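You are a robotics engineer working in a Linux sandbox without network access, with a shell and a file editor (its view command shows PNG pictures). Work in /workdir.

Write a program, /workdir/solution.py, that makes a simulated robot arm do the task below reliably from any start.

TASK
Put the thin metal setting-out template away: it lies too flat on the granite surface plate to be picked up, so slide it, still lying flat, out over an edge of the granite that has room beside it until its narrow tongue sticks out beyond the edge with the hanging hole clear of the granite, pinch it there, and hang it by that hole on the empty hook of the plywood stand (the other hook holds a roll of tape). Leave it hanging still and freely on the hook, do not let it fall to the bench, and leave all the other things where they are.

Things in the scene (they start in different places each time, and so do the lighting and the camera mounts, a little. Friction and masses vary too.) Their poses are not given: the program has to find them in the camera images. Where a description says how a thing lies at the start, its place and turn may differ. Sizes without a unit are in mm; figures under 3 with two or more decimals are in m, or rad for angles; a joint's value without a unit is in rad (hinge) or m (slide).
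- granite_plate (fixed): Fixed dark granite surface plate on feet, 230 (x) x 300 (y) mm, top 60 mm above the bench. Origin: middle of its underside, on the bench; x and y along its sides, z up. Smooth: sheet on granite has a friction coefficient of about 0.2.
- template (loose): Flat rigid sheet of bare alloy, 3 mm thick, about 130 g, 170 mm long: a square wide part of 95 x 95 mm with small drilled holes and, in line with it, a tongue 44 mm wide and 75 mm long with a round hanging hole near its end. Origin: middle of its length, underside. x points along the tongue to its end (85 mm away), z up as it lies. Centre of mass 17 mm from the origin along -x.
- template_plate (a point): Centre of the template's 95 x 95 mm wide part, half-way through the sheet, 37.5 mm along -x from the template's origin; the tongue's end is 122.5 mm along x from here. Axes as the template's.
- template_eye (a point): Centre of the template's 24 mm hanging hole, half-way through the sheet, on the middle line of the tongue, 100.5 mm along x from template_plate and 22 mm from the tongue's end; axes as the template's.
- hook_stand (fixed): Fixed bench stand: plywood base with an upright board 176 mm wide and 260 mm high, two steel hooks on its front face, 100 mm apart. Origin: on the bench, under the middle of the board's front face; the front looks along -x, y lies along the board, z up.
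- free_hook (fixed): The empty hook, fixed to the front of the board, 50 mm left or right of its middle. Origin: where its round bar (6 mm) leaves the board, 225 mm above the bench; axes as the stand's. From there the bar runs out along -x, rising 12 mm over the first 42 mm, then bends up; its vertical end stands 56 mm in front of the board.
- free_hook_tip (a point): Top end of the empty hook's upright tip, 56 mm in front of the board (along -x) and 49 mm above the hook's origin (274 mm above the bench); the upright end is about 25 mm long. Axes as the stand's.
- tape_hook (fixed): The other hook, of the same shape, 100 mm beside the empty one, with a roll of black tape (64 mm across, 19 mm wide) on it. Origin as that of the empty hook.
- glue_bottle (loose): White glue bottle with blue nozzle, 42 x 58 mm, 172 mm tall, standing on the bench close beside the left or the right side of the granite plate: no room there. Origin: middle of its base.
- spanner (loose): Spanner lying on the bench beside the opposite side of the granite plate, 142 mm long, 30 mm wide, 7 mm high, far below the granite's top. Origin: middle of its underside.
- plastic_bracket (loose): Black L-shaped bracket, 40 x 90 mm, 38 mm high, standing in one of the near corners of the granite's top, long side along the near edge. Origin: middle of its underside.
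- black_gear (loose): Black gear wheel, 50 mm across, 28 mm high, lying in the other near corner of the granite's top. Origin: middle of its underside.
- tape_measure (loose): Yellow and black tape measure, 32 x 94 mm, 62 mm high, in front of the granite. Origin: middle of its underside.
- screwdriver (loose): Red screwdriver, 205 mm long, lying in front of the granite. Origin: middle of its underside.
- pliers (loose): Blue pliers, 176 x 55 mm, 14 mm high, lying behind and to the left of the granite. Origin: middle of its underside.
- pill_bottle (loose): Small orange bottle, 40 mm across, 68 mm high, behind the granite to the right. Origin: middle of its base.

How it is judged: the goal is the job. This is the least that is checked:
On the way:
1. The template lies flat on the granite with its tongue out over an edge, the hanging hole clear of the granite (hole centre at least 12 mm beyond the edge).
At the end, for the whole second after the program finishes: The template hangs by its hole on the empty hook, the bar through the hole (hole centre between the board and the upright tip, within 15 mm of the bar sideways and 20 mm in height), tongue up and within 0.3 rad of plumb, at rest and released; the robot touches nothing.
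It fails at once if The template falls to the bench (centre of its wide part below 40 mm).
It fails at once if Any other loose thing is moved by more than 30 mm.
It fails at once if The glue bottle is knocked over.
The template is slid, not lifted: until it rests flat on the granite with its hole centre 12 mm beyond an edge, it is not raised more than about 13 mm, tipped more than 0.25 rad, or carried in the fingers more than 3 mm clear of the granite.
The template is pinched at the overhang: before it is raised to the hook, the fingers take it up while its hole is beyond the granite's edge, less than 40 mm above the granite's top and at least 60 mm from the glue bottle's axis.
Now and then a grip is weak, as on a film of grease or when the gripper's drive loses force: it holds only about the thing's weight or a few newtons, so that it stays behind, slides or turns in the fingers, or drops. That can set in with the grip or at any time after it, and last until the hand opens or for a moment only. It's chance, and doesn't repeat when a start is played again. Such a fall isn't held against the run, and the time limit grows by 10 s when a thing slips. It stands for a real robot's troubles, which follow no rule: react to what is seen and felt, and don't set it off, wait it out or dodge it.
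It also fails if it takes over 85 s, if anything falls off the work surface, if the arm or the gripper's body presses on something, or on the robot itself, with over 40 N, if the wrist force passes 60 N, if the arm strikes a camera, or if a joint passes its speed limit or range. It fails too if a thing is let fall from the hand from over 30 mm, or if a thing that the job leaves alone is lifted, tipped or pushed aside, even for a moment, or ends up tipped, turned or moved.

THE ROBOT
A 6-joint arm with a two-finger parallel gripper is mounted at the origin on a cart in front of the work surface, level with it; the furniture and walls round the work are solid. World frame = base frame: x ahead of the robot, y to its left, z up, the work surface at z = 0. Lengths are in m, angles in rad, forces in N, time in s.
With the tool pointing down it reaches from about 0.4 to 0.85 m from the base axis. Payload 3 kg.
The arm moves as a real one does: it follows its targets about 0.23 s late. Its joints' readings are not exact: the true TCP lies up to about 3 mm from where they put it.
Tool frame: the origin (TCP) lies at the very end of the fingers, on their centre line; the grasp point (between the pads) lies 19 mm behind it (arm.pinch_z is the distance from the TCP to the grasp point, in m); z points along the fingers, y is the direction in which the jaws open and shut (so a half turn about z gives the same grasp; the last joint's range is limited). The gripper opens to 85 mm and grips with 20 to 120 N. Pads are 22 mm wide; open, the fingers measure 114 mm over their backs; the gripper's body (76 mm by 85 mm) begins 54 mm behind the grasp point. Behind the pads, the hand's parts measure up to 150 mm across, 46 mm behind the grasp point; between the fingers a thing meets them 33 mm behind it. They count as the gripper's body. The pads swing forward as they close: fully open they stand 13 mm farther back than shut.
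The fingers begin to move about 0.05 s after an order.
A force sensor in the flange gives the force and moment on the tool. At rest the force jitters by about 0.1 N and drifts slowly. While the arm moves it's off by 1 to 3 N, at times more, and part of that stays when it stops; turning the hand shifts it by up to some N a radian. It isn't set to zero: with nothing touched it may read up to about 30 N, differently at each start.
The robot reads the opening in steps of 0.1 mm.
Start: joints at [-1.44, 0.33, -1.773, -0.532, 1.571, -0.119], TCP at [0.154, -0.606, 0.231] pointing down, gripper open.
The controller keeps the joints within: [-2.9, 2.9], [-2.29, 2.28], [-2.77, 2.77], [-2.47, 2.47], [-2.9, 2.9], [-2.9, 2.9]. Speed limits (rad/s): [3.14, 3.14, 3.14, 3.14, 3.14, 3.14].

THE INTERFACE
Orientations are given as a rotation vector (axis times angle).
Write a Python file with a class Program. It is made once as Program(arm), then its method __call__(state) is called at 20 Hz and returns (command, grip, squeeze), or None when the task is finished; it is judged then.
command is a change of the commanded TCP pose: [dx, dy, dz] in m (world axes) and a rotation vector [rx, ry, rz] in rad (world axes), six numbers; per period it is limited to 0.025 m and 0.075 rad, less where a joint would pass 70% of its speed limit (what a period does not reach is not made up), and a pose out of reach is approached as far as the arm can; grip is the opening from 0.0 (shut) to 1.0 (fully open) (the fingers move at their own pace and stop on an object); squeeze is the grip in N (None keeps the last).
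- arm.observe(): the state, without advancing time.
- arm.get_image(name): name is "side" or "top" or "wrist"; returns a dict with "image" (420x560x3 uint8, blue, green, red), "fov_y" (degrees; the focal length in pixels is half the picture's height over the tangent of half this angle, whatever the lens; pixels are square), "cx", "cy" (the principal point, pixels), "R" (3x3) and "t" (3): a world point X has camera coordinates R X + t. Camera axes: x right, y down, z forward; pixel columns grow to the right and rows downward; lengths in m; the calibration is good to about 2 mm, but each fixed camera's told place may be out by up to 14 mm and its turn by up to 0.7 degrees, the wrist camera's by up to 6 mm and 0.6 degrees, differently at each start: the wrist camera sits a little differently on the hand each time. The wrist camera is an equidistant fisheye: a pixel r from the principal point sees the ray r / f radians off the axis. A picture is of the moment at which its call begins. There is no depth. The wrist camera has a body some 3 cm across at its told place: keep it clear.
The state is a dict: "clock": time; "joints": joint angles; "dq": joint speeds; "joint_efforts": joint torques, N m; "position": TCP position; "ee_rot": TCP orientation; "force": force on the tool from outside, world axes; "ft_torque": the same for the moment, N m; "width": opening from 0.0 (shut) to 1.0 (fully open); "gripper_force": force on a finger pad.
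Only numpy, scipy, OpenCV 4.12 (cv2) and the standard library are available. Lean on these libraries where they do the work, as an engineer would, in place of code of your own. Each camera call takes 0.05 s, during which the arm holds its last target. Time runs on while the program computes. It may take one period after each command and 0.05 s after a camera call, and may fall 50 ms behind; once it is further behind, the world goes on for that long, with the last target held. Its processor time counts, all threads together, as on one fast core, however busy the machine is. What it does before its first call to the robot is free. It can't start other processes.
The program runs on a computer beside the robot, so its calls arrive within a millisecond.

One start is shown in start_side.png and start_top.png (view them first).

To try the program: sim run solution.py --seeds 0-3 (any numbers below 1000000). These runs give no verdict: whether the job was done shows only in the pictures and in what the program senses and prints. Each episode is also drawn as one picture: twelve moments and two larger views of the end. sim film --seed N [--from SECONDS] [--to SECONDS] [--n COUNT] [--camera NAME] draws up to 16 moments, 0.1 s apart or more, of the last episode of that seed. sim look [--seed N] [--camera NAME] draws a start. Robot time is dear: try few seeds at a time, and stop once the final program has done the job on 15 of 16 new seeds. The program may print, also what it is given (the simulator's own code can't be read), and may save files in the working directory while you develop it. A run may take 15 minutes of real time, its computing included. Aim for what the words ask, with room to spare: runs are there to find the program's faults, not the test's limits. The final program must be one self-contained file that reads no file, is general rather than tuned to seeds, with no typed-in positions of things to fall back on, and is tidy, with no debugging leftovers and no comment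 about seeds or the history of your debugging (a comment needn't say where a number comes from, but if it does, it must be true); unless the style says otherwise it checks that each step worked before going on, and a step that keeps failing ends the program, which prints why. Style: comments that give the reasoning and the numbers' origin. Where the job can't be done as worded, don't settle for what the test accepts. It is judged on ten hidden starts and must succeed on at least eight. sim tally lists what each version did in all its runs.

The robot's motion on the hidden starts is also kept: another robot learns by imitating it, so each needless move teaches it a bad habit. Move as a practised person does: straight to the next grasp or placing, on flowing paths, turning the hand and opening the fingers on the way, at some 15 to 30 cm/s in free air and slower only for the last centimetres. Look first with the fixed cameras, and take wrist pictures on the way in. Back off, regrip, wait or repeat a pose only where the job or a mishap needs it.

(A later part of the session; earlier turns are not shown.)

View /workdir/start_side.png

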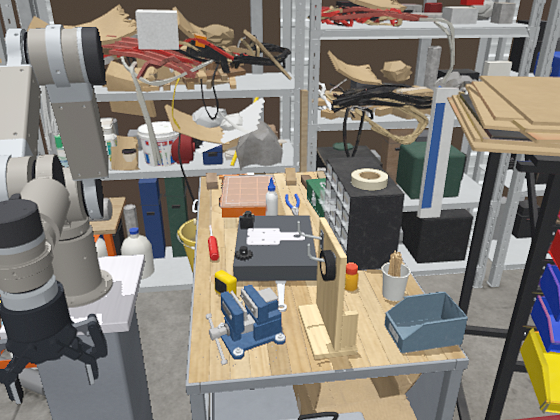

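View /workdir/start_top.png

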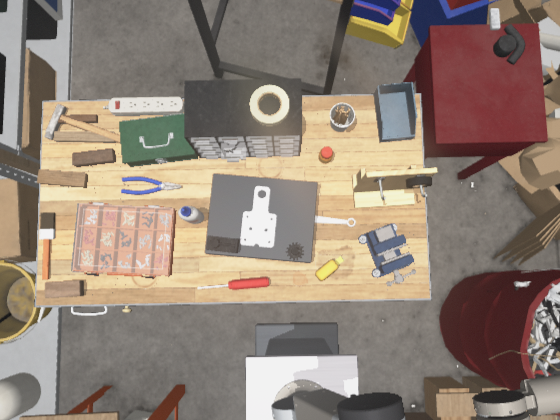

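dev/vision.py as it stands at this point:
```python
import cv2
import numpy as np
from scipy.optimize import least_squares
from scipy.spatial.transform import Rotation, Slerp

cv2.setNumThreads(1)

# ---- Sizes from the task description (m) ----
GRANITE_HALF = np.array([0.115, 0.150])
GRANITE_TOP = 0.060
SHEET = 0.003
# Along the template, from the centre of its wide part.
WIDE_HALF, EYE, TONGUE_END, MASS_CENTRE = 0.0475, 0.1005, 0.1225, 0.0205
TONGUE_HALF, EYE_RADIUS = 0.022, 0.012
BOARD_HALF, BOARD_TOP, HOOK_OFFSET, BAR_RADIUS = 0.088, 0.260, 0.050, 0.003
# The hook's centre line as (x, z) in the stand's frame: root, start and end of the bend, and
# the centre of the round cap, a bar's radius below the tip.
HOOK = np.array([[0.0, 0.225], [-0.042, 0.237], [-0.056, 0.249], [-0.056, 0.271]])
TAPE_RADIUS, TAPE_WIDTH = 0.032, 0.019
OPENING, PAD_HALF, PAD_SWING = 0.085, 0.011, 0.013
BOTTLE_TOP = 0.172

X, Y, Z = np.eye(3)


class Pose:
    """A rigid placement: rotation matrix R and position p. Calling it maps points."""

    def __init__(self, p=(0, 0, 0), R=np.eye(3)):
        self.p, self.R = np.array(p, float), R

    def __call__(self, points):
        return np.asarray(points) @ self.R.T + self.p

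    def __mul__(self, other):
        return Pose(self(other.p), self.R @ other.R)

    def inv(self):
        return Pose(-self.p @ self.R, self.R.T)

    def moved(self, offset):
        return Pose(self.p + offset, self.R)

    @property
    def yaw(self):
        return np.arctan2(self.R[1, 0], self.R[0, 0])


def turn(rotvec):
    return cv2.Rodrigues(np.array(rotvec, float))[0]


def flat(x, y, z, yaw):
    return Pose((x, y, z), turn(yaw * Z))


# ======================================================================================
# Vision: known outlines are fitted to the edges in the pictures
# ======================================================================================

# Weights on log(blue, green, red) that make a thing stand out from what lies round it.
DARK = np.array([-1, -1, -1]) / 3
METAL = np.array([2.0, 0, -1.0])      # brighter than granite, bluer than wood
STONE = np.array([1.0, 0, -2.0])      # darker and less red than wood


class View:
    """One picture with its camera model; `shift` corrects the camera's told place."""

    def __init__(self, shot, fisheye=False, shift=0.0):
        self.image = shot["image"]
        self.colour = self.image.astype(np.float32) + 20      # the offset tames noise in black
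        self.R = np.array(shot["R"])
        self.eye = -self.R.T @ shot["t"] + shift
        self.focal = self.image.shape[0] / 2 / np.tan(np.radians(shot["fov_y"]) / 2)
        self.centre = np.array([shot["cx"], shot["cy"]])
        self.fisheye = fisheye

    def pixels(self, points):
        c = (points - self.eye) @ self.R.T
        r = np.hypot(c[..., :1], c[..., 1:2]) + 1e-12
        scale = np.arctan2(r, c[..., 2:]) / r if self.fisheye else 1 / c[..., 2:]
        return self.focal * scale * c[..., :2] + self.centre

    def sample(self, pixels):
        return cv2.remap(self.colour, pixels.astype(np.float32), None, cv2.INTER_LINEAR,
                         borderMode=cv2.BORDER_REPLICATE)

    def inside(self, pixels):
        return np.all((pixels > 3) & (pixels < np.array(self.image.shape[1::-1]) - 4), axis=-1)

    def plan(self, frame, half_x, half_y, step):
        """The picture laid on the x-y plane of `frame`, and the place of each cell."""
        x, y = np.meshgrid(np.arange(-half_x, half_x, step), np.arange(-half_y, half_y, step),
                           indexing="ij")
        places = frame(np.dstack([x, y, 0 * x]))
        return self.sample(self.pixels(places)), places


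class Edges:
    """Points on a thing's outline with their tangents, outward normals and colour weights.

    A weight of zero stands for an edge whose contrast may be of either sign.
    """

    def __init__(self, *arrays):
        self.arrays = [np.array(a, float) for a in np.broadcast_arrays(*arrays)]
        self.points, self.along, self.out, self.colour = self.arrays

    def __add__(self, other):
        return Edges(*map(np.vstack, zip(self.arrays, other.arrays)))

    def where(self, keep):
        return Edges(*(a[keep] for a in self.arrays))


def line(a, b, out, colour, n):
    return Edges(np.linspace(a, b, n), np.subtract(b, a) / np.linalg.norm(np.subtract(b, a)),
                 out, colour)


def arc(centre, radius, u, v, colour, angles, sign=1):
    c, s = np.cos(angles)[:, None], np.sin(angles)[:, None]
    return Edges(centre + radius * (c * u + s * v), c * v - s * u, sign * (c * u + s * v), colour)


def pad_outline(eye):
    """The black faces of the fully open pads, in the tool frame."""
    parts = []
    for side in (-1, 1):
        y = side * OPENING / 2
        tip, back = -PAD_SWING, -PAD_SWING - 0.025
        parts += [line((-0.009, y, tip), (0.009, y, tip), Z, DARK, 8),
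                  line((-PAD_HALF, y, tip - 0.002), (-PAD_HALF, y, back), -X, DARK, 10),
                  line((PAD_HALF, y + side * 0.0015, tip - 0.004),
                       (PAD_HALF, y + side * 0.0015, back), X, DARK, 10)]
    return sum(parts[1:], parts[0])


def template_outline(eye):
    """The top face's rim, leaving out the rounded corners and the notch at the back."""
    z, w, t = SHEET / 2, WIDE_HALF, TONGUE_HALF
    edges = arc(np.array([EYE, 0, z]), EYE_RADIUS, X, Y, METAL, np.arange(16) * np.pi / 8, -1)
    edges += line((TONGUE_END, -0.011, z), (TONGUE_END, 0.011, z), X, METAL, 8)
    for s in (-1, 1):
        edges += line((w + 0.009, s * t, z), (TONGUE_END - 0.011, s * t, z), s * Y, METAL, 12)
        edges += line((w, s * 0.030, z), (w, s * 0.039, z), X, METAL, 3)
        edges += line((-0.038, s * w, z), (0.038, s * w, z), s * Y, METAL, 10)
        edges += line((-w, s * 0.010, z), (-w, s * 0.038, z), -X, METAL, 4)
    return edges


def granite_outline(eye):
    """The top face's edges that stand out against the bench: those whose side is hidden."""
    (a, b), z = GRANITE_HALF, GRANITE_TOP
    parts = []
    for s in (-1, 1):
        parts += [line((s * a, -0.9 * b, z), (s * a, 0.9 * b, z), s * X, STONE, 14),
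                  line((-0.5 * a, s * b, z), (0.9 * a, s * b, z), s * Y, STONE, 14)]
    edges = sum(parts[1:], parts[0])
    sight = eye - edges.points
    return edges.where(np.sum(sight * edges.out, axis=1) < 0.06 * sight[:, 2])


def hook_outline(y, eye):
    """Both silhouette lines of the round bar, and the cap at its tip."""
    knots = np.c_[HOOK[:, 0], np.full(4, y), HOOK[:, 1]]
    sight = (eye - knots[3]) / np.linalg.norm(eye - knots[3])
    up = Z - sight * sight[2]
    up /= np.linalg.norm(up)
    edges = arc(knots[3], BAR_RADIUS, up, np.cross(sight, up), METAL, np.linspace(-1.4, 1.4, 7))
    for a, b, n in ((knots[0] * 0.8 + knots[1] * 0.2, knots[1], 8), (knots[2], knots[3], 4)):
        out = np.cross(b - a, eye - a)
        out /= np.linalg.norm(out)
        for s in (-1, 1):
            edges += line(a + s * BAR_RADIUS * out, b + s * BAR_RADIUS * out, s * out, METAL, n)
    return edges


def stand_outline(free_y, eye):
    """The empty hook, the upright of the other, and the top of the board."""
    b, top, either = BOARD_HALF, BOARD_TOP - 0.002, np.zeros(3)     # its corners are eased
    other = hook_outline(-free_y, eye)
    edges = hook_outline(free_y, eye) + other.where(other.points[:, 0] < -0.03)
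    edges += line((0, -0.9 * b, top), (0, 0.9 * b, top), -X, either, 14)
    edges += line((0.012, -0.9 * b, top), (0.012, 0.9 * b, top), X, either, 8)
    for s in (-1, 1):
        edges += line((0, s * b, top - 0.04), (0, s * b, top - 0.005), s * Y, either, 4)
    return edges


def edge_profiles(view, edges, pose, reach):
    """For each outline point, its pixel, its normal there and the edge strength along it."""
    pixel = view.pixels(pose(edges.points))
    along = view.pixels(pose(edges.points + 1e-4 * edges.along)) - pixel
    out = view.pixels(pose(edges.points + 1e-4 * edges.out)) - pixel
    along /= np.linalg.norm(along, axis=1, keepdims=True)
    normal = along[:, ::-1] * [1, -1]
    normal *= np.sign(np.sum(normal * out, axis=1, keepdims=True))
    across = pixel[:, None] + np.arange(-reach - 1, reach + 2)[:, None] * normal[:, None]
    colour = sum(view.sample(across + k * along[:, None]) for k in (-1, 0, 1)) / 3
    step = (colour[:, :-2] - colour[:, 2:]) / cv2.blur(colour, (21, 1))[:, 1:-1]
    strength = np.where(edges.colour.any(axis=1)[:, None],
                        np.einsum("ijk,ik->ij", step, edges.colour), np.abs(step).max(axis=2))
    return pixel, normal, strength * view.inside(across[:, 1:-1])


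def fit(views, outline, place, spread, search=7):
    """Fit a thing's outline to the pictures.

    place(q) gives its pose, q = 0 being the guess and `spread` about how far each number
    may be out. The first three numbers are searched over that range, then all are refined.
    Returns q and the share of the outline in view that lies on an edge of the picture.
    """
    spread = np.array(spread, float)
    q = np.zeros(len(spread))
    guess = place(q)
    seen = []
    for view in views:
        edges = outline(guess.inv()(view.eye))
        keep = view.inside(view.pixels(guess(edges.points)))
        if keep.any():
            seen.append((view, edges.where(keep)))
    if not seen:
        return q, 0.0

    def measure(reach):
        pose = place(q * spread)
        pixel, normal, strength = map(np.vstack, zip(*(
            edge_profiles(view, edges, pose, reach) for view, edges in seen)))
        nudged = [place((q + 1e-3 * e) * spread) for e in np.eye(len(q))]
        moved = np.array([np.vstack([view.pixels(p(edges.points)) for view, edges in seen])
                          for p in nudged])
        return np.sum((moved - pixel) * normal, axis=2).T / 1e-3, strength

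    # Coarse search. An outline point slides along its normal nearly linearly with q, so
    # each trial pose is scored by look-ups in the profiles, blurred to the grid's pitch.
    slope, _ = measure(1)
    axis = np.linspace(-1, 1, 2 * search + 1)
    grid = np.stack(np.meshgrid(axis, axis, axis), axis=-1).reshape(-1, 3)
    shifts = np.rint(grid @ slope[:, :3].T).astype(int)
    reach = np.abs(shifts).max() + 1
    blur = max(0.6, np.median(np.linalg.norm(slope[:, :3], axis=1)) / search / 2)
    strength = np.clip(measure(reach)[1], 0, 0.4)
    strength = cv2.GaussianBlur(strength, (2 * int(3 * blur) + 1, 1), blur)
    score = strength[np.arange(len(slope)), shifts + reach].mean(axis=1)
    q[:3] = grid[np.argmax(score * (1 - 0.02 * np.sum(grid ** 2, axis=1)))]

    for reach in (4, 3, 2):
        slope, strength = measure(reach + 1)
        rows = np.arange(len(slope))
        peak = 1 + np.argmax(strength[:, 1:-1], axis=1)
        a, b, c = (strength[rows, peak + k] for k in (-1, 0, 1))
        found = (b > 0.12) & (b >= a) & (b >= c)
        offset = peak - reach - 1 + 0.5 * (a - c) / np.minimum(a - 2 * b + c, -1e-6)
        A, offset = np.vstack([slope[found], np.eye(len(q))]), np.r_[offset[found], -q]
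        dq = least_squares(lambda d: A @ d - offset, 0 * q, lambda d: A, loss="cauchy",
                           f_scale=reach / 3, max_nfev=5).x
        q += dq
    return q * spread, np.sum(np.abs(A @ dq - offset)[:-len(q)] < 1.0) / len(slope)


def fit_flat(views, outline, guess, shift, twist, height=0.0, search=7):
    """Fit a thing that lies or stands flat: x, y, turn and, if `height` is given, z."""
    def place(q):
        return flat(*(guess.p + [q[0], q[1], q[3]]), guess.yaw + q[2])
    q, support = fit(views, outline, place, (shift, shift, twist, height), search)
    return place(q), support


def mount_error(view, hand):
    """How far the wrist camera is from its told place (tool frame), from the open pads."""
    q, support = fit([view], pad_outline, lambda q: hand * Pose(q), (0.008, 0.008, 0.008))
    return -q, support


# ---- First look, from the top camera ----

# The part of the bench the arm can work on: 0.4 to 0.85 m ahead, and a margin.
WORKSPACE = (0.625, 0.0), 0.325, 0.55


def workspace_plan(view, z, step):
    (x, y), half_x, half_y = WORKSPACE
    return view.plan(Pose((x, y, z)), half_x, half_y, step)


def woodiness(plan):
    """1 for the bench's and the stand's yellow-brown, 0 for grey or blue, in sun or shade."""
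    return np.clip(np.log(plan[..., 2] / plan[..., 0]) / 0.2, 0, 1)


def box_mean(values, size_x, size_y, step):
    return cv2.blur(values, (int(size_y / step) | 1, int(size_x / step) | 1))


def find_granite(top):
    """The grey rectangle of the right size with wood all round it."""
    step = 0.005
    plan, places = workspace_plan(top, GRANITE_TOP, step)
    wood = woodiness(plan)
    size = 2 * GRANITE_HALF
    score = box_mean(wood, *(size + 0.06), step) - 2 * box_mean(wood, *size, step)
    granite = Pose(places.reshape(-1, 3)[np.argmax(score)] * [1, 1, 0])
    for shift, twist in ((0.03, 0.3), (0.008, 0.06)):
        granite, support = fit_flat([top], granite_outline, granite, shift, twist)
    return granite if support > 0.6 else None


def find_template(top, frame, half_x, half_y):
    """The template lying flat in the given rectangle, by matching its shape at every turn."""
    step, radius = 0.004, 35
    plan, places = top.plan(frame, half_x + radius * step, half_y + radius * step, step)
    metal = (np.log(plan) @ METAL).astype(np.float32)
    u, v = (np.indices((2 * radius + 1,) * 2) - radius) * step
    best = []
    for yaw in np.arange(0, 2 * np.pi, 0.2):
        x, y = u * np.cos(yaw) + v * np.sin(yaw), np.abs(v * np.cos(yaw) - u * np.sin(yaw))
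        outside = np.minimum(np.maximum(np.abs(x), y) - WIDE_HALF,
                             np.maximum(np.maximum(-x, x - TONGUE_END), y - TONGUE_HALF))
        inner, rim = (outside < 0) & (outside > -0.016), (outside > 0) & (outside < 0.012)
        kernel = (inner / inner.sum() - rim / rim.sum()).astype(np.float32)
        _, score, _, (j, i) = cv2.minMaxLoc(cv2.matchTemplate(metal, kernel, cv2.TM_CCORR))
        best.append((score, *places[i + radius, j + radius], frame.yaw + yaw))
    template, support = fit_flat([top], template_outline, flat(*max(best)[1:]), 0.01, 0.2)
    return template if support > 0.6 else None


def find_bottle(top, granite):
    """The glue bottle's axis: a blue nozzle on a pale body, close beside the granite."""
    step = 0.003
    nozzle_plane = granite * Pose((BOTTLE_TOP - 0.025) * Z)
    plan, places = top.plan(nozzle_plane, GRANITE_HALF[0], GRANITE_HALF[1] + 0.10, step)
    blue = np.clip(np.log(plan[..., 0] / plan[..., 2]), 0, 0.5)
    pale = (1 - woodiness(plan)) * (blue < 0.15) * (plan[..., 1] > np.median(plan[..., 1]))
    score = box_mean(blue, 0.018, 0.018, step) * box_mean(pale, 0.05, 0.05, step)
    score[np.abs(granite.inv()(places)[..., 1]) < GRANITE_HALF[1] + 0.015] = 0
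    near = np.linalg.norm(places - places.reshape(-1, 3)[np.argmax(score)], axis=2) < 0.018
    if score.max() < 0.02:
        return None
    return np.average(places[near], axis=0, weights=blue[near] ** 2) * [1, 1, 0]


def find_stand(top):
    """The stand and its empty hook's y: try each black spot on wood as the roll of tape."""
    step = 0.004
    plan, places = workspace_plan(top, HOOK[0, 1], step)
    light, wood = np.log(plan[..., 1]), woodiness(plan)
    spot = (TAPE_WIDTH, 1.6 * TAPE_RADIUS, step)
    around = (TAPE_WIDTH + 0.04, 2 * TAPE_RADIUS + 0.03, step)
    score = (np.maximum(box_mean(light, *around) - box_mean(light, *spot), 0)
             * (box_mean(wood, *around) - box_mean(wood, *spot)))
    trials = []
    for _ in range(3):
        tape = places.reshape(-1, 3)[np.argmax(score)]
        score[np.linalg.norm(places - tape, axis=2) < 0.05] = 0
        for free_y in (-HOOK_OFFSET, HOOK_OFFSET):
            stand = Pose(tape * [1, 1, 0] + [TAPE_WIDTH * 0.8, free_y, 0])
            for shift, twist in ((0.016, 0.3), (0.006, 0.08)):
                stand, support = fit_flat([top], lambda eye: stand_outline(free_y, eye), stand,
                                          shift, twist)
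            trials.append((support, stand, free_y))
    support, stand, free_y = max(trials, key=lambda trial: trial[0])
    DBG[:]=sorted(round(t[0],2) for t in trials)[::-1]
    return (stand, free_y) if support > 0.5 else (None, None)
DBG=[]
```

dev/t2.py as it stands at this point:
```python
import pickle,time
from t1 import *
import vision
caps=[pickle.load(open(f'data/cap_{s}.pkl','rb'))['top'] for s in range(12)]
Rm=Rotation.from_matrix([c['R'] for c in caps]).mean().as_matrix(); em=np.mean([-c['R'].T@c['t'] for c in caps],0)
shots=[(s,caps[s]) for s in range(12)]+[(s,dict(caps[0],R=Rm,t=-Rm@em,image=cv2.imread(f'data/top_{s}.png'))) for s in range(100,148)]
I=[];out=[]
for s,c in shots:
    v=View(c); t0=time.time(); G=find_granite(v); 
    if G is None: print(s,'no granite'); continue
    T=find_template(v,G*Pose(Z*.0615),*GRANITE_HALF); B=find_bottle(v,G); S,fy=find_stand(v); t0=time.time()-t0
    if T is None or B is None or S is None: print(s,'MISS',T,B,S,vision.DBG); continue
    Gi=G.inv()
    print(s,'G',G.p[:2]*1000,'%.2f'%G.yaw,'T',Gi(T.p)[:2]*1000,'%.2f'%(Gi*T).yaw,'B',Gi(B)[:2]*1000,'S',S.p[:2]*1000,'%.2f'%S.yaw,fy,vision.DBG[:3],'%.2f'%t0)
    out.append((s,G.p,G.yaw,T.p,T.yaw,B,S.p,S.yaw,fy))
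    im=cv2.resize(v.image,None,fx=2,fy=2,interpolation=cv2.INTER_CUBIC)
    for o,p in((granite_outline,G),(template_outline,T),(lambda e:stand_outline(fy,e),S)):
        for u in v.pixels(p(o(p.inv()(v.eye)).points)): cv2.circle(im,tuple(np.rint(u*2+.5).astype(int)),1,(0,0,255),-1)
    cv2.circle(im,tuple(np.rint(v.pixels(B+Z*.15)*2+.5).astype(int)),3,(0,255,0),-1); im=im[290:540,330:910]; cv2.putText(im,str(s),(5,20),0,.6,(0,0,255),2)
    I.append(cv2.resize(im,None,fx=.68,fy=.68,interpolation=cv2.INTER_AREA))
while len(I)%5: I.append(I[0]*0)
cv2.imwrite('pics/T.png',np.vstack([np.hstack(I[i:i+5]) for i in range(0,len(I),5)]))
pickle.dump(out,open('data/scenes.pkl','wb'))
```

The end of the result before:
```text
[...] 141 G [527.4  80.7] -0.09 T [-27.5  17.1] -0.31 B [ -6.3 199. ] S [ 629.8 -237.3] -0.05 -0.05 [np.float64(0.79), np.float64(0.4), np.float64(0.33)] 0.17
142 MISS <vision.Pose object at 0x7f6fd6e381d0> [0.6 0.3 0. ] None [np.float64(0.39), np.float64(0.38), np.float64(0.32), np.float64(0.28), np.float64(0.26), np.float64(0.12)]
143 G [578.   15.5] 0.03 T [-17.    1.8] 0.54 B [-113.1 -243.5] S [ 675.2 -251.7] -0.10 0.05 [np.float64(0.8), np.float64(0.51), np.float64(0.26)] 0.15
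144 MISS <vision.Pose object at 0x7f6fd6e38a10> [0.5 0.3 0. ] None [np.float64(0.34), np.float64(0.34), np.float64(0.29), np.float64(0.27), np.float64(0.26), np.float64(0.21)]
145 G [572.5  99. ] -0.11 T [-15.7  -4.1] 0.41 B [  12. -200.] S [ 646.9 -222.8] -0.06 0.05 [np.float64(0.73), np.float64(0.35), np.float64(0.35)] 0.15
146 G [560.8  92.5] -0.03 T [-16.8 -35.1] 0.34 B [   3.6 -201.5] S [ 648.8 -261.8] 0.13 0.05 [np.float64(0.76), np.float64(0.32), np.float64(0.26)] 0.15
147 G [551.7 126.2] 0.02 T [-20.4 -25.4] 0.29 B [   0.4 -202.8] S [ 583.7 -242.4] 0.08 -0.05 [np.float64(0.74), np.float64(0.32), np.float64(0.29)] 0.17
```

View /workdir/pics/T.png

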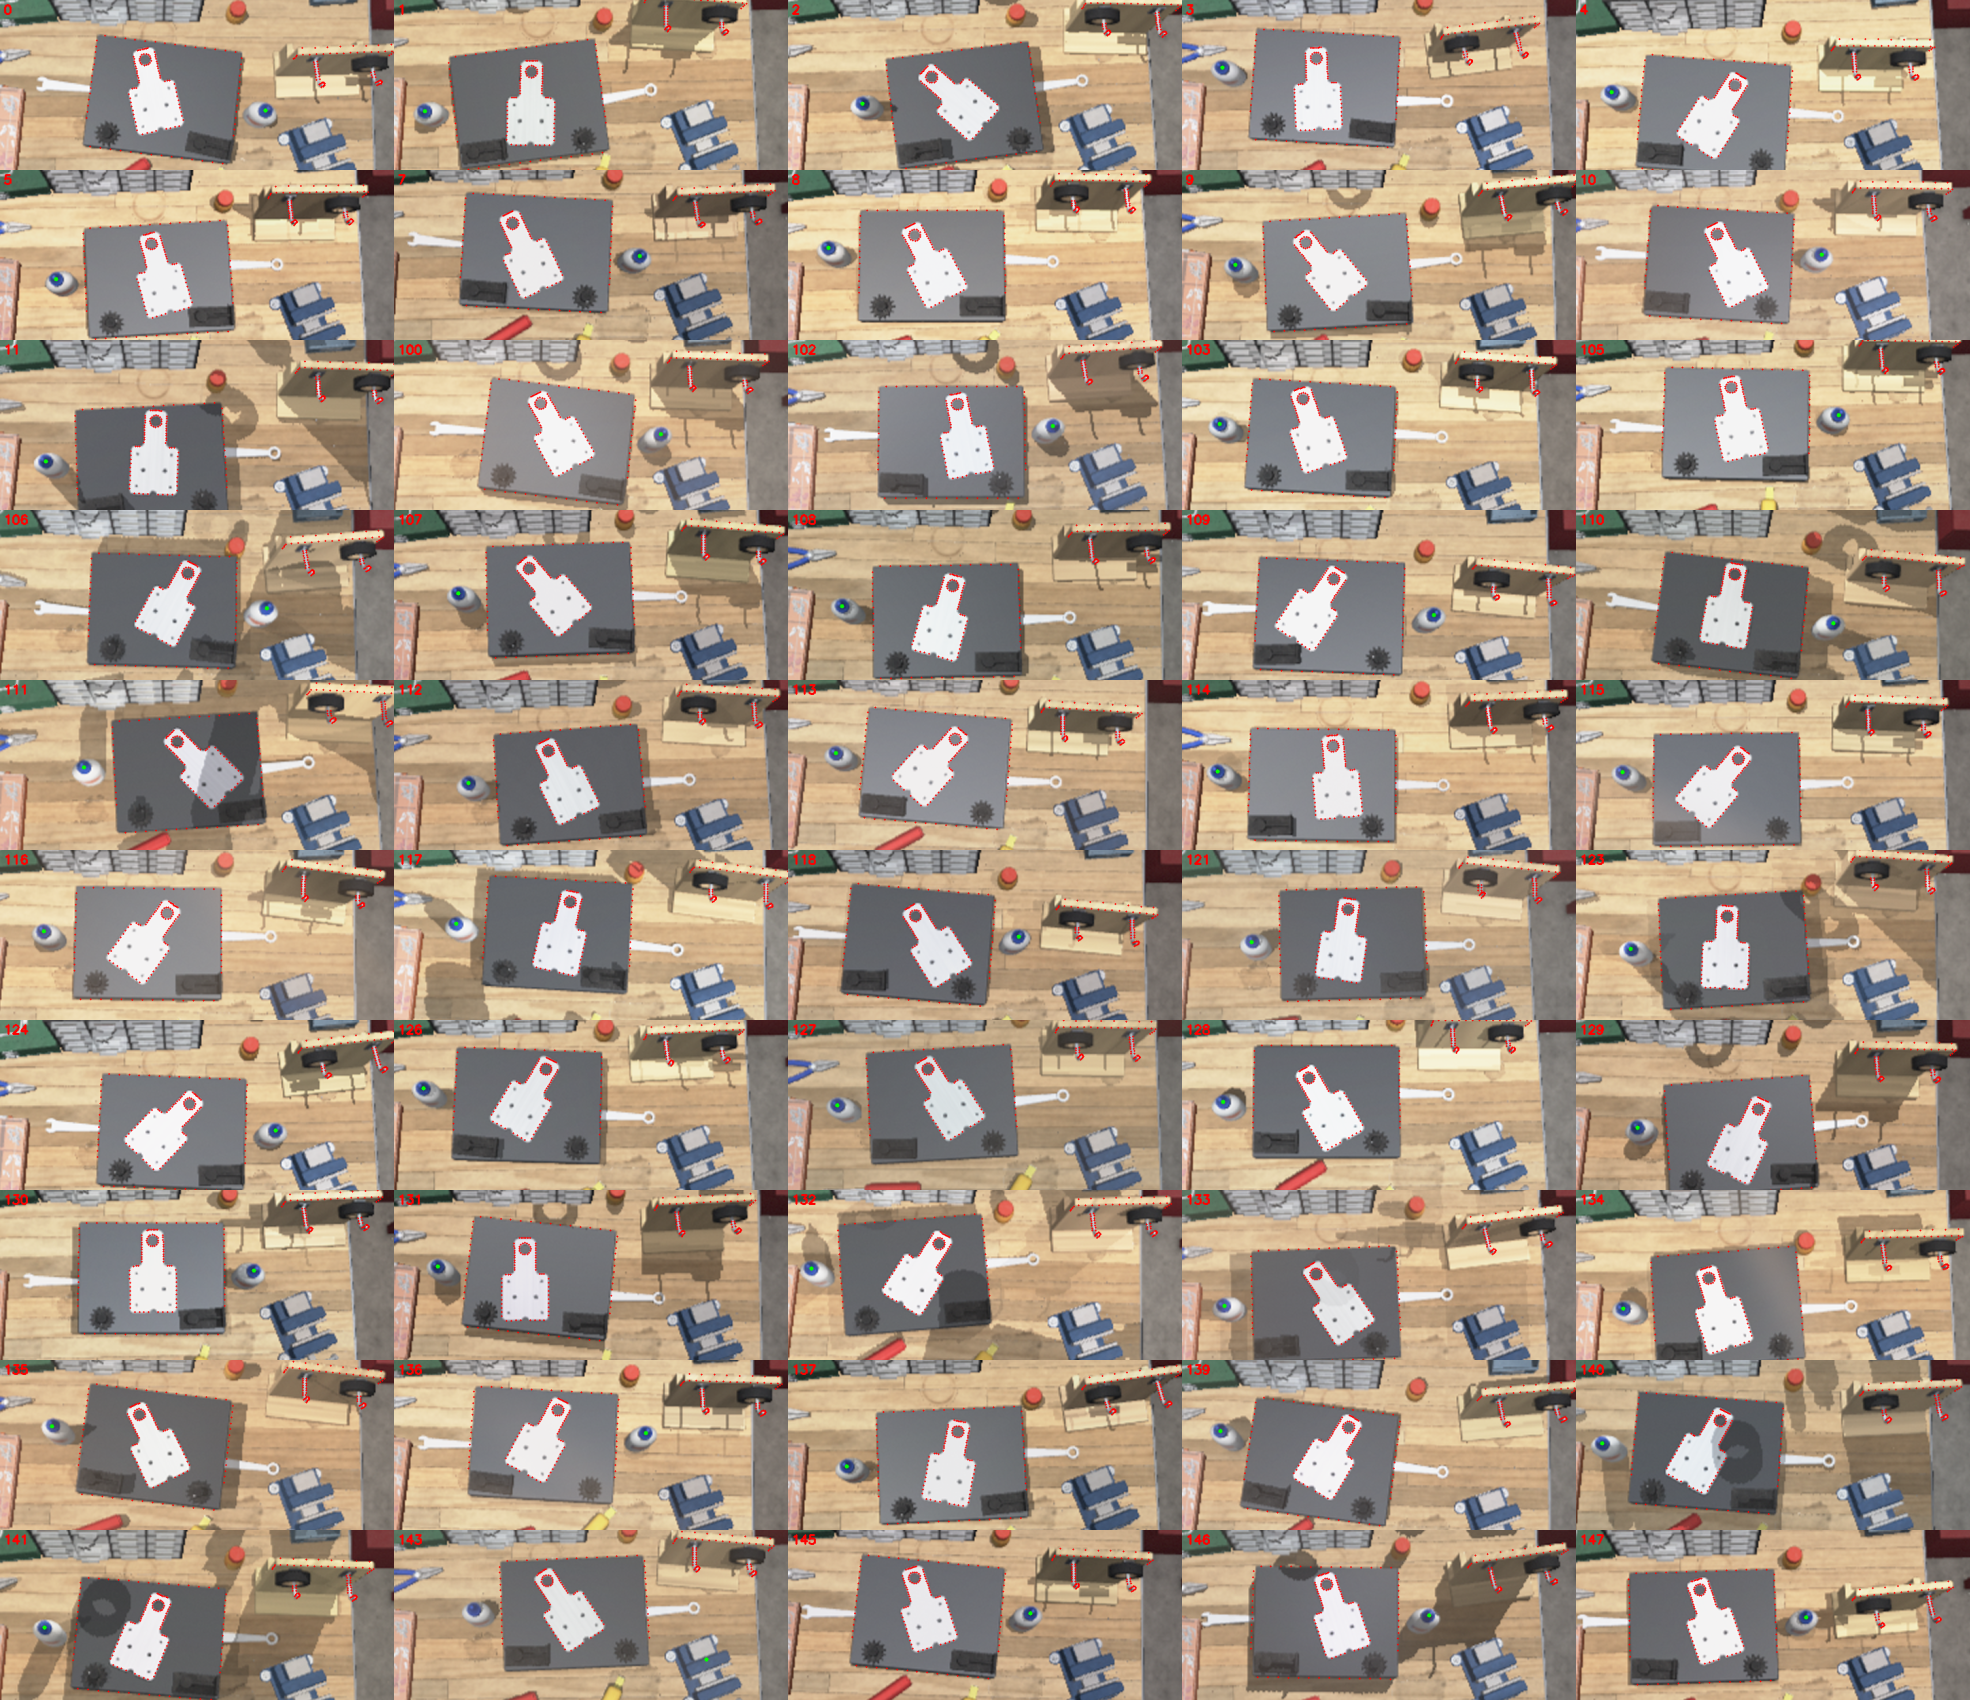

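```bash
cd /workdir; python3 - <<'E'
s=open('dev/vision.py').read()
a=s.index('def woodiness'); b=s.index('def box_mean')
s=s[:a]+'''def warmth(plan):
    """About 0.4 for the bench's and the stand's wood and 0 for grey, in sun or shade."""
    return np.log(plan[..., 2] / plan[..., 0])


'''+s[b:]
s=s.replace('''    wood = woodiness(plan)
    size = 2 * GRANITE_HALF
    score = box_mean(wood, *(size + 0.06), step) - 2 * box_mean(wood, *size, step)
''','''    wood = np.clip(warmth(plan), 0, 0.3)
    size = 2 * GRANITE_HALF
    score = box_mean(wood, *(size + 0.06), step) - 1.2 * box_mean(wood, *size, step)
''')
s=s.replace("    metal = (np.log(plan) @ METAL).astype(np.float32)\n","    metal = plan.min(axis=2)\n")
a=s.index('def find_bottle'); b=s.index('def find_stand')
s=s[:a]+'''def find_bottle(top, granite):
    """The glue bottle's axis: a blue nozzle on a white body, close beside the granite."""
    step = 0.003
    nozzle_plane = granite * Pose((BOTTLE_TOP - 0.025) * Z)
    plan, places = top.plan(nozzle_plane, GRANITE_HALF[0], GRANITE_HALF[1] + 0.11, step)
    blue = np.clip(np.log(plan[..., 0] / plan[..., 1]), 0, 0.4)
    white = plan.min(axis=2) / np.median(plan.max(axis=2)) * (np.abs(warmth(plan)) < 0.2)
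    score = box_mean(blue, 0.018, 0.018, step) * box_mean(white, 0.05, 0.05, step)
    x, y, _ = np.abs(granite.inv()(places)).transpose(2, 0, 1)
    score[(x > 0.07) | (y < GRANITE_HALF[1] + 0.02) | (y > GRANITE_HALF[1] + 0.08)] = 0
    DBG2[:]=score[:,:score.shape[1]//2].max()*100,score[:,score.shape[1]//2:].max()*100
    if score.max() < 0.02:
        return None
    near = np.linalg.norm(places - places.reshape(-1, 3)[np.argmax(score)], axis=2) < 0.018
    return np.average(places[near], axis=0, weights=blue[near] ** 2) * [1, 1, 0]

DBG2=np.zeros(2)
'''+s[b:]
a=s.index('    light, wood = np.log'); b=s.index('    trials = []')
s=s[:a]+'''    light, wood = np.log(plan[..., 2]), np.clip(warmth(plan), 0, 0.3)
    spot = (TAPE_WIDTH, 1.6 * TAPE_RADIUS, step)
    around = (TAPE_WIDTH + 0.04, 2 * TAPE_RADIUS + 0.03, step)
    score = (box_mean(light, *around) - box_mean(light, *spot)) * box_mean(wood, *around)
'''+s[b:]
s=s.replace("for _ in range(3):\n        tape","for _ in range(6):\n        tape").replace("DBG[:]=sorted(round(t[0],2) for t in trials)[::-1]","DBG[:]=[int(t[0]*100) for t in trials]")
open('dev/vision.py','w').write(s)
E
sed -i "s/vision.DBG\[:3\]/vision.DBG,vision.DBG2/" dev/t2.py
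OMP_NUM_THREADS=1 python3 dev/t2.py | cut -c1-220
```

```text
0 G [562.8  67.8] -0.13 T [-19.   12.7] 0.34 B [  -9.5 -197.5] S [ 618.9 -257. ] 0.04 0.05 [30, 80, 28, 36, 36, 35, 19, 15, 28, 17, 44, 25] [20.2  0.2] 0.28
1 G [507.7 119.6] 0.11 T [-35.3  -0.9] -0.14 B [  2.4 193.3] S [ 667.7 -187.9] -0.08 0.05 [34, 80, 24, 26, 32, 45, 31, 28, 28, 20, 26, 28] [ 0.  18.2] 0.28
2 G [537.   32.4] 0.10 T [-11.1  -6.5] 0.71 B [ 15.8 198.5] S [ 688.4 -280.4] -0.05 -0.05 [31, 29, 24, 14, 81, 26, 25, 13, 28, 26, 25, 31] [ 7.7 19.5] 0.24
3 G [562.3  90.4] -0.07 T [-40.1  11.5] 0.10 B [ 16.6 199.5] S [ 641.1 -215.8] 0.11 -0.05 [25, 23, 73, 35, 35, 65, 29, 31, 31, 39, 23, 23] [ 0.2 19.1] 0.28
4 G [524.   99.4] -0.11 T [-23.5  10.6] -0.49 B [ 22.2 193.7] S [ 615.2 -207.6] -0.04 0.05 [36, 78, 25, 36, 25, 23, 34, 26, 28, 26, 25, 30] [ 0.1 20.5] 0.25
5 G [528.1  62.3] 0.03 T [-24.6 -11. ] 0.21 B [  0.3 196.7] S [ 654.8 -233.4] -0.01 0.05 [21, 40, 42, 34, 36, 73, 20, 23, 34, 31, 35, 35] [ 2.3 17.1] 0.25
6 G [552.8  53.2] -0.00 T [-32.2  -4.6] 0.20 B [  -7.2 -197.6] S [ 664.3 -235.2] 0.06 0.05 [41, 17, 23, 39, 29, 35, 25, 70, 20, 25, 35, 37] [18.6  0.1] 0.25
7 G [570.3  70.9] -0.06 T [-32.5   5.1] 0.48 B [  -9.2 -197.3] S [ 659.5 -263.8] 0.06 0.05 [30, 26, 20, 35, 26, 51, 32, 29, 25, 20, 33, 25] [17.4  0.2] 0.24
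8 G [562.8  77.6] -0.03 T [-26.7 -10. ] 0.48 B [ 21.3 200. ] S [ 680.1 -238.1] -0.04 -0.05 [32, 36, 76, 31, 34, 69, 32, 26, 29, 23, 26, 28] [ 0.2 17. ] 0.23
9 MISS <vision.Pose object at 0x7f7cf9c7c410> [0.6 0.3 0. ] None [17, 36, 15, 20, 26, 35, 34, 24, 40, 18, 35, 37]
10 G [550.8  78.4] -0.09 T [-25.5 -41.3] 0.51 B [  19.1 -200. ] S [ 654.  -263.9] -0.04 0.05 [24, 26, 37, 79, 13, 29, 23, 21, 32, 37, 30, 20] [18.5  0.3] 0.24
11 G [503.9  82.1] 0.06 T [-17.   -5.1] -0.09 B [  2.2 198.5] S [ 652.8 -270. ] -0.02 0.05 [25, 39, 29, 40, 45, 85, 48, 42, 37, 25, 30, 28] [ 0.5 21. ] 0.24
100 G [541.1  51.1] -0.13 T [ -8.8 -15. ] 0.62 B [  26.  -196.9] S [ 661.5 -241.7] -0.05 0.05 [37, 76, 17, 28, 20, 26, 26, 19, 36, 24, 29, 35] [15.8  0. ] 0.24
101 G [525.5  56. ] -0.12 T [-19.9 -11.4] -0.55 B [  20.1 -195.4] S [ 642.5 -248.8] 0.06 0.05 [28, 74, 20, 35, 31, 26, 30, 17, 31, 21, 30, 42] [16.4  0. ] 0.23
102 G [540.4  50.4] -0.01 T [-21.9 -30.9] 0.19 B [  18.8 -194.1] S [ 678.1 -240.2] 0.06 0.05 [35, 84, 25, 43, 29, 40, 15, 26, 13, 24, 25, 21] [19.9  0.3] 0.24
103 G [549.   99.6] -0.07 T [-15.    5.6] 0.39 B [  3.6 194.3] S [ 657.9 -240.9] -0.08 -0.05 [24, 37, 78, 39, 31, 25, 25, 25, 28, 21, 28, 37] [ 0.  18.4] 0.22
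104 no granite
105 MISS <vision.Pose object at 0x7f7cf9c7d610> [ 0.6 -0.1  0. ] None [20, 18, 17, 40, 40, 45, 30, 28, 29, 30, 31, 24]
106 G [543.1  52.3] -0.04 T [-12.2  -4.8] -0.46 B [  -1.9 -198.8] S [ 640.8 -256.4] 0.06 0.05 [42, 91, 30, 35, 29, 31, 26, 21, 30, 17, 30, 17] [27.5  0.5] 0.24
107 G [565.5  45.4] 0.02 T [-12.9  -0.7] 0.67 B [  5.9 196.7] S [ 660.9 -268. ] -0.10 0.05 [28, 19, 20, 42, 52, 81, 74, 14, 34, 42, 45, 41] [ 0.3 18.8] 0.25
108 G [521.5  61.6] 0.00 T [-24.6  14. ] -0.28 B [ 21.6 199.5] S [ 658.1 -253.4] 0.01 0.05 [40, 40, 43, 82, 24, 39, 31, 26, 48, 26, 23, 15] [ 0.4 17. ] 0.26
109 G [531.9  83.1] -0.05 T [-9.7 46.7] -0.54 B [  -0.5 -201.1] S [ 587.3 -269.2] -0.11 -0.05 [81, 37, 39, 12, 32, 37, 29, 37, 30, 24, 28, 26] [18.2  0.1] 0.24
110 G [534.5  68.5] -0.12 T [-16.9   7.6] -0.06 B [  -5.  -198.4] S [ 604.4 -262.4] -0.10 -0.05 [84, 41, 32, 29, 26, 32, 39, 34, 26, 21, 30, 23] [25.2  0.4] 0.25
111 G [558.5   0.5] 0.05 T [-12.1 -47.4] 0.71 B [ 10.4 203.3] S [ 674.  -303.3] -0.07 -0.05 [76, 39, 35, 18, 29, 18, 21, 31, 26, 17, 12, 23] [ 0.1 26.4] 0.23
112 G [534.1  26. ] 0.06 T [-21.6   2.4] 0.37 B [  5.9 196.2] S [ 671.8 -260.5] -0.07 -0.05 [85, 31, 39, 14, 21, 37, 23, 42, 15, 18, 30, 15] [ 0.8 19.3] 0.24
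113 G [569.4  83.2] -0.10 T [-18.8  24.7] -0.64 B [ -1.  191.5] S [ 641.8 -203.1] -0.07 0.05 [20, 74, 21, 34, 21, 21, 34, 26, 36, 28, 15, 26] [ 0.  17.8] 0.24
114 G [534.7  98.1] -0.02 T [-20.2 -30.7] 0.10 B [ 12.2 199.5] S [ 661.3 -260.2] 0.03 0.05 [23, 35, 35, 12, 20, 31, 23, 23, 41, 80, 28, 24] [ 0.1 16.1] 0.24
115 G [525.2  77. ] -0.00 T [-14.9  41.1] -0.70 B [ 24.2 199.1] S [ 653.9 -234.9] -0.05 0.05 [34, 14, 26, 37, 45, 79, 42, 36, 24, 15, 34, 25] [ 0.2 16.2] 0.23
116 G [557.   82.4] -0.03 T [-19.   19.5] -0.61 B [  9.3 199.8] S [ 656.1 -257.4] -0.14 0.05 [29, 25, 32, 75, 26, 30, 31, 24, 31, 17, 25, 32] [ 0.  16.9] 0.22
117 G [576.1  50.2] -0.07 T [-30.6  -5.6] -0.17 B [ -3.9 196.6] S [ 654.6 -282.5] -0.14 -0.05 [80, 20, 26, 26, 25, 41, 26, 42, 24, 37, 21, 13] [ 0.1 24.3] 0.24
118 G [556.5 118.2] -0.10 T [-22.7 -48.6] 0.64 B [  18.7 -194.7] S [ 587.  -228.2] -0.10 -0.05 [78, 40, 19, 35, 26, 17, 32, 36, 31, 28, 31, 21] [18.8  0.3] 0.24
119 G [541.2 122. ] -0.07 T [-12.3  -2.3] -0.73 B [ -5.3 195.1] S [ 634.8 -214.8] 0.13 0.05 [37, 74, 29, 24, 25, 25, 21, 26, 16, 29, 29, 26] [ 0.  17.2] 0.23
120 G [559.8  82.3] 0.03 T [-27.5  10.5] -0.19 B [  -9.3 -198.2] S [ 668.2 -246.9] 0.06 0.05 [26, 31, 20, 26, 36, 39, 32, 82, 29, 20, 26, 25] [17.4  0.2] 0.24
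121 G [556.8  35.4] 0.01 T [-27.8  25.1] -0.17 B [ -3.6 195.6] S [ 664.3 -247.2] -0.11 -0.05 [71, 21, 25, 30, 31, 35, 28, 19, 18, 18, 24, 29] [ 0.7 21.5] 0.23
122 G [541.1  87.2] -0.06 T [-13.   21.8] -0.64 B [   9.3 -201.1] S [ 671.3 -250.9] -0.10 -0.05 [26, 24, 31, 15, 40, 30, 84, 36, 28, 23, 28, 17] [16.9  0.3] 0.28
123 G [544.6  62.4] 0.04 T [-30.9  19.3] -0.09 B [  1.1 197.6] S [ 679.7 -244.7] -0.08 -0.05 [89, 37, 20, 35, 30, 34, 28, 29, 30, 20, 26, 29] [ 3.7 22.8] 0.23
124 G [518.4  33.3] -0.05 T [-16.2  33.1] -0.72 B [   1.  -196.5] S [ 654.6 -285. ] 0.10 -0.05 [36, 19, 82, 35, 28, 41, 28, 24, 36, 36, 23, 29] [18.3  0.1] 0.23
125 G [580.3  73.4] -0.10 T [-38.7  -1.2] 0.56 B [-18.4 199.9] S [ 647.4 -264.6] 0.06 -0.05 [41, 43, 80, 34, 21, 37, 24, 23, 29, 19, 23, 35] [ 0.  13.7] 0.24
126 G [576.7 111.9] -0.05 T [-14.3  12.8] -0.50 B [ 11.4 199.2] S [ 675.6 -198. ] 0.04 0.05 [40, 82, 25, 32, 28, 23, 36, 37, 24, 20, 24, 28] [ 0.2 17.5] 0.29
127 G [578.5  70.5] 0.05 T [-15.4 -24.6] 0.51 B [ -5.1 200.3] S [ 682.6 -230.1] -0.03 -0.05 [82, 39, 26, 19, 21, 34, 34, 75, 30, 31, 25, 21] [ 0.6 19.8] 0.23
128 G [585.   89.2] -0.01 T [-41.5 -13. ] 0.52 B [-17.1 197.1] S [ 696.8 -196.7] -0.01 0.05 [30, 87, 34, 32, 26, 37, 26, 21, 23, 31, 23, 35] [ 0.2 20. ] 0.23
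129 G [511.1  48.6] 0.06 T [-36.    9.3] -0.51 B [ 21.3 198.1] S [ 643.  -250.1] -0.03 0.05 [30, 36, 42, 75, 39, 31, 30, 18, 30, 28, 68, 39] [ 8.4 22.9] 0.22
130 MISS <vision.Pose object at 0x7f7cf9904dd0> [ 0.6 -0.1  0. ] None [28, 26, 23, 21, 30, 35, 20, 31, 29, 19, 29, 28]
131 G [568.7  87.2] -0.12 T [-42.7  24.9] 0.12 B [-10.7 194.7] S [ 674.4 -218. ] 0.03 0.05 [43, 80, 36, 13, 31, 39, 25, 35, 52, 32, 23, 23] [ 0.2 17.6] 0.22
132 G [577.5 127.4] 0.07 T [-21.8   4. ] -0.64 B [ 13.6 193.9] S [ 683.2 -256.4] 0.00 0.05 [41, 53, 26, 40, 17, 18, 26, 36, 36, 24, 21, 14] [ 0.2 21. ] 0.22
133 G [515.2  91.8] 0.02 T [-22.8 -36. ] 0.56 B [ -5.6 192.7] S [ 645.3 -252.9] 0.12 0.05 [40, 79, 29, 20, 14, 32, 29, 32, 28, 23, 23, 14] [ 0.2 21.8] 0.22
134 G [508.9  76.3] 0.06 T [-36.3   9.6] 0.24 B [  1.7 197.7] S [ 610.7 -260.2] 0.01 0.05 [40, 86, 29, 25, 26, 18, 30, 30, 34, 21, 36, 42] [ 0.  19.2] 0.23
135 G [572.   68.8] -0.13 T [-23.4 -14.8] 0.57 B [  3.2 198.8] S [ 672.8 -259.9] -0.13 0.05 [50, 78, 35, 40, 23, 10, 23, 39, 31, 25, 26, 17] [ 0.2 15.5] 0.25
136 G [575.   79.7] -0.07 T [-17.4  15.8] -0.43 B [  21.4 -197.6] S [ 655.9 -264.4] -0.05 0.05 [26, 19, 19, 39, 37, 32, 29, 21, 33, 29, 39, 78] [16.5  0. ] 0.25
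137 G [534.   51.3] 0.03 T [-30.8   6.7] -0.23 B [ -4.7 200.5] S [ 663.1 -277.4] 0.12 -0.05 [25, 10, 25, 15, 25, 36, 82, 40, 32, 37, 41, 36] [ 3.  17.2] 0.25
138 G [559.8   4.2] -0.02 T [-16.6  42.3] -0.55 B [ -13. -196.] S [ 654.2 -277.1] 0.01 0.05 [24, 39, 41, 84, 28, 40, 12, 18, 18, 17, 28, 23] [17.2  0.3] 0.25
139 G [541.8 101.2] -0.14 T [-15.5  -7.8] -0.40 B [ 22.2 196.6] S [ 651.8 -277.3] 0.10 0.05 [37, 14, 36, 56, 34, 20, 26, 25, 26, 34, 30, 15] [ 0.3 17.9] 0.23
140 G [559.6 117.9] -0.09 T [-23.8  19.1] -0.42 B [ -9.5 197. ] S [ 644.2 -259.8] 0.04 -0.05 [25, 19, 82, 35, 30, 30, 21, 25, 31, 17, 29, 23] [ 0.8 21. ] 0.25
141 G [527.4  80.7] -0.09 T [-27.5  17.1] -0.31 B [ -6.4 199.3] S [ 629.8 -237.3] -0.05 -0.05 [79, 40, 34, 29, 26, 28, 31, 10, 23, 17, 19, 25] [ 1.1 24.8] 0.26
142 G [530.   76.6] -0.02 T [-15.3  27.1] -0.60 B [ 23.3 196.9] S [ 630.9 -251.8] 0.03 -0.05 [26, 24, 82, 35, 21, 30, 30, 28, 32, 20, 28, 29] [ 1.3 16.4] 0.25
143 G [578.   15.5] 0.03 T [-17.    1.8] 0.54 B [  2.  196.5] S [ 675.2 -251.7] -0.10 0.05 [22, 19, 51, 80, 31, 24, 30, 34, 34, 31, 36, 25] [ 0.3 20.1] 0.24
144 G [543.8  76.2] 0.09 T [-31.8 -42.9] 0.42 B [ 16.6 196.9] S [ 675.  -257.5] 0.11 0.05 [33, 25, 35, 81, 19, 32, 17, 18, 26, 34, 20, 30] [ 0.  15.7] 0.24
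145 G [572.5  99. ] -0.11 T [-15.7  -4.1] 0.41 B [  12.  -200.1] S [ 646.9 -222.8] -0.06 0.05 [14, 36, 34, 73, 25, 26, 32, 26, 41, 21, 24, 17] [17.2  0.6] 0.26
146 G [560.8  92.5] -0.03 T [-16.8 -35.1] 0.34 B [   3.3 -201.3] S [ 648.8 -261.8] 0.13 0.05 [26, 25, 19, 35, 31, 75, 24, 35, 34, 24, 31, 29] [19.7  1.1] 0.26
147 G [551.7 126.2] 0.02 T [-20.4 -25.4] 0.29 B [   0.3 -202.8] S [ 583.7 -242.4] 0.08 -0.05 [74, 23, 30, 17, 28, 32, 42, 39, 23, 34, 30, 19] [17.8  0.4] 0.31
```

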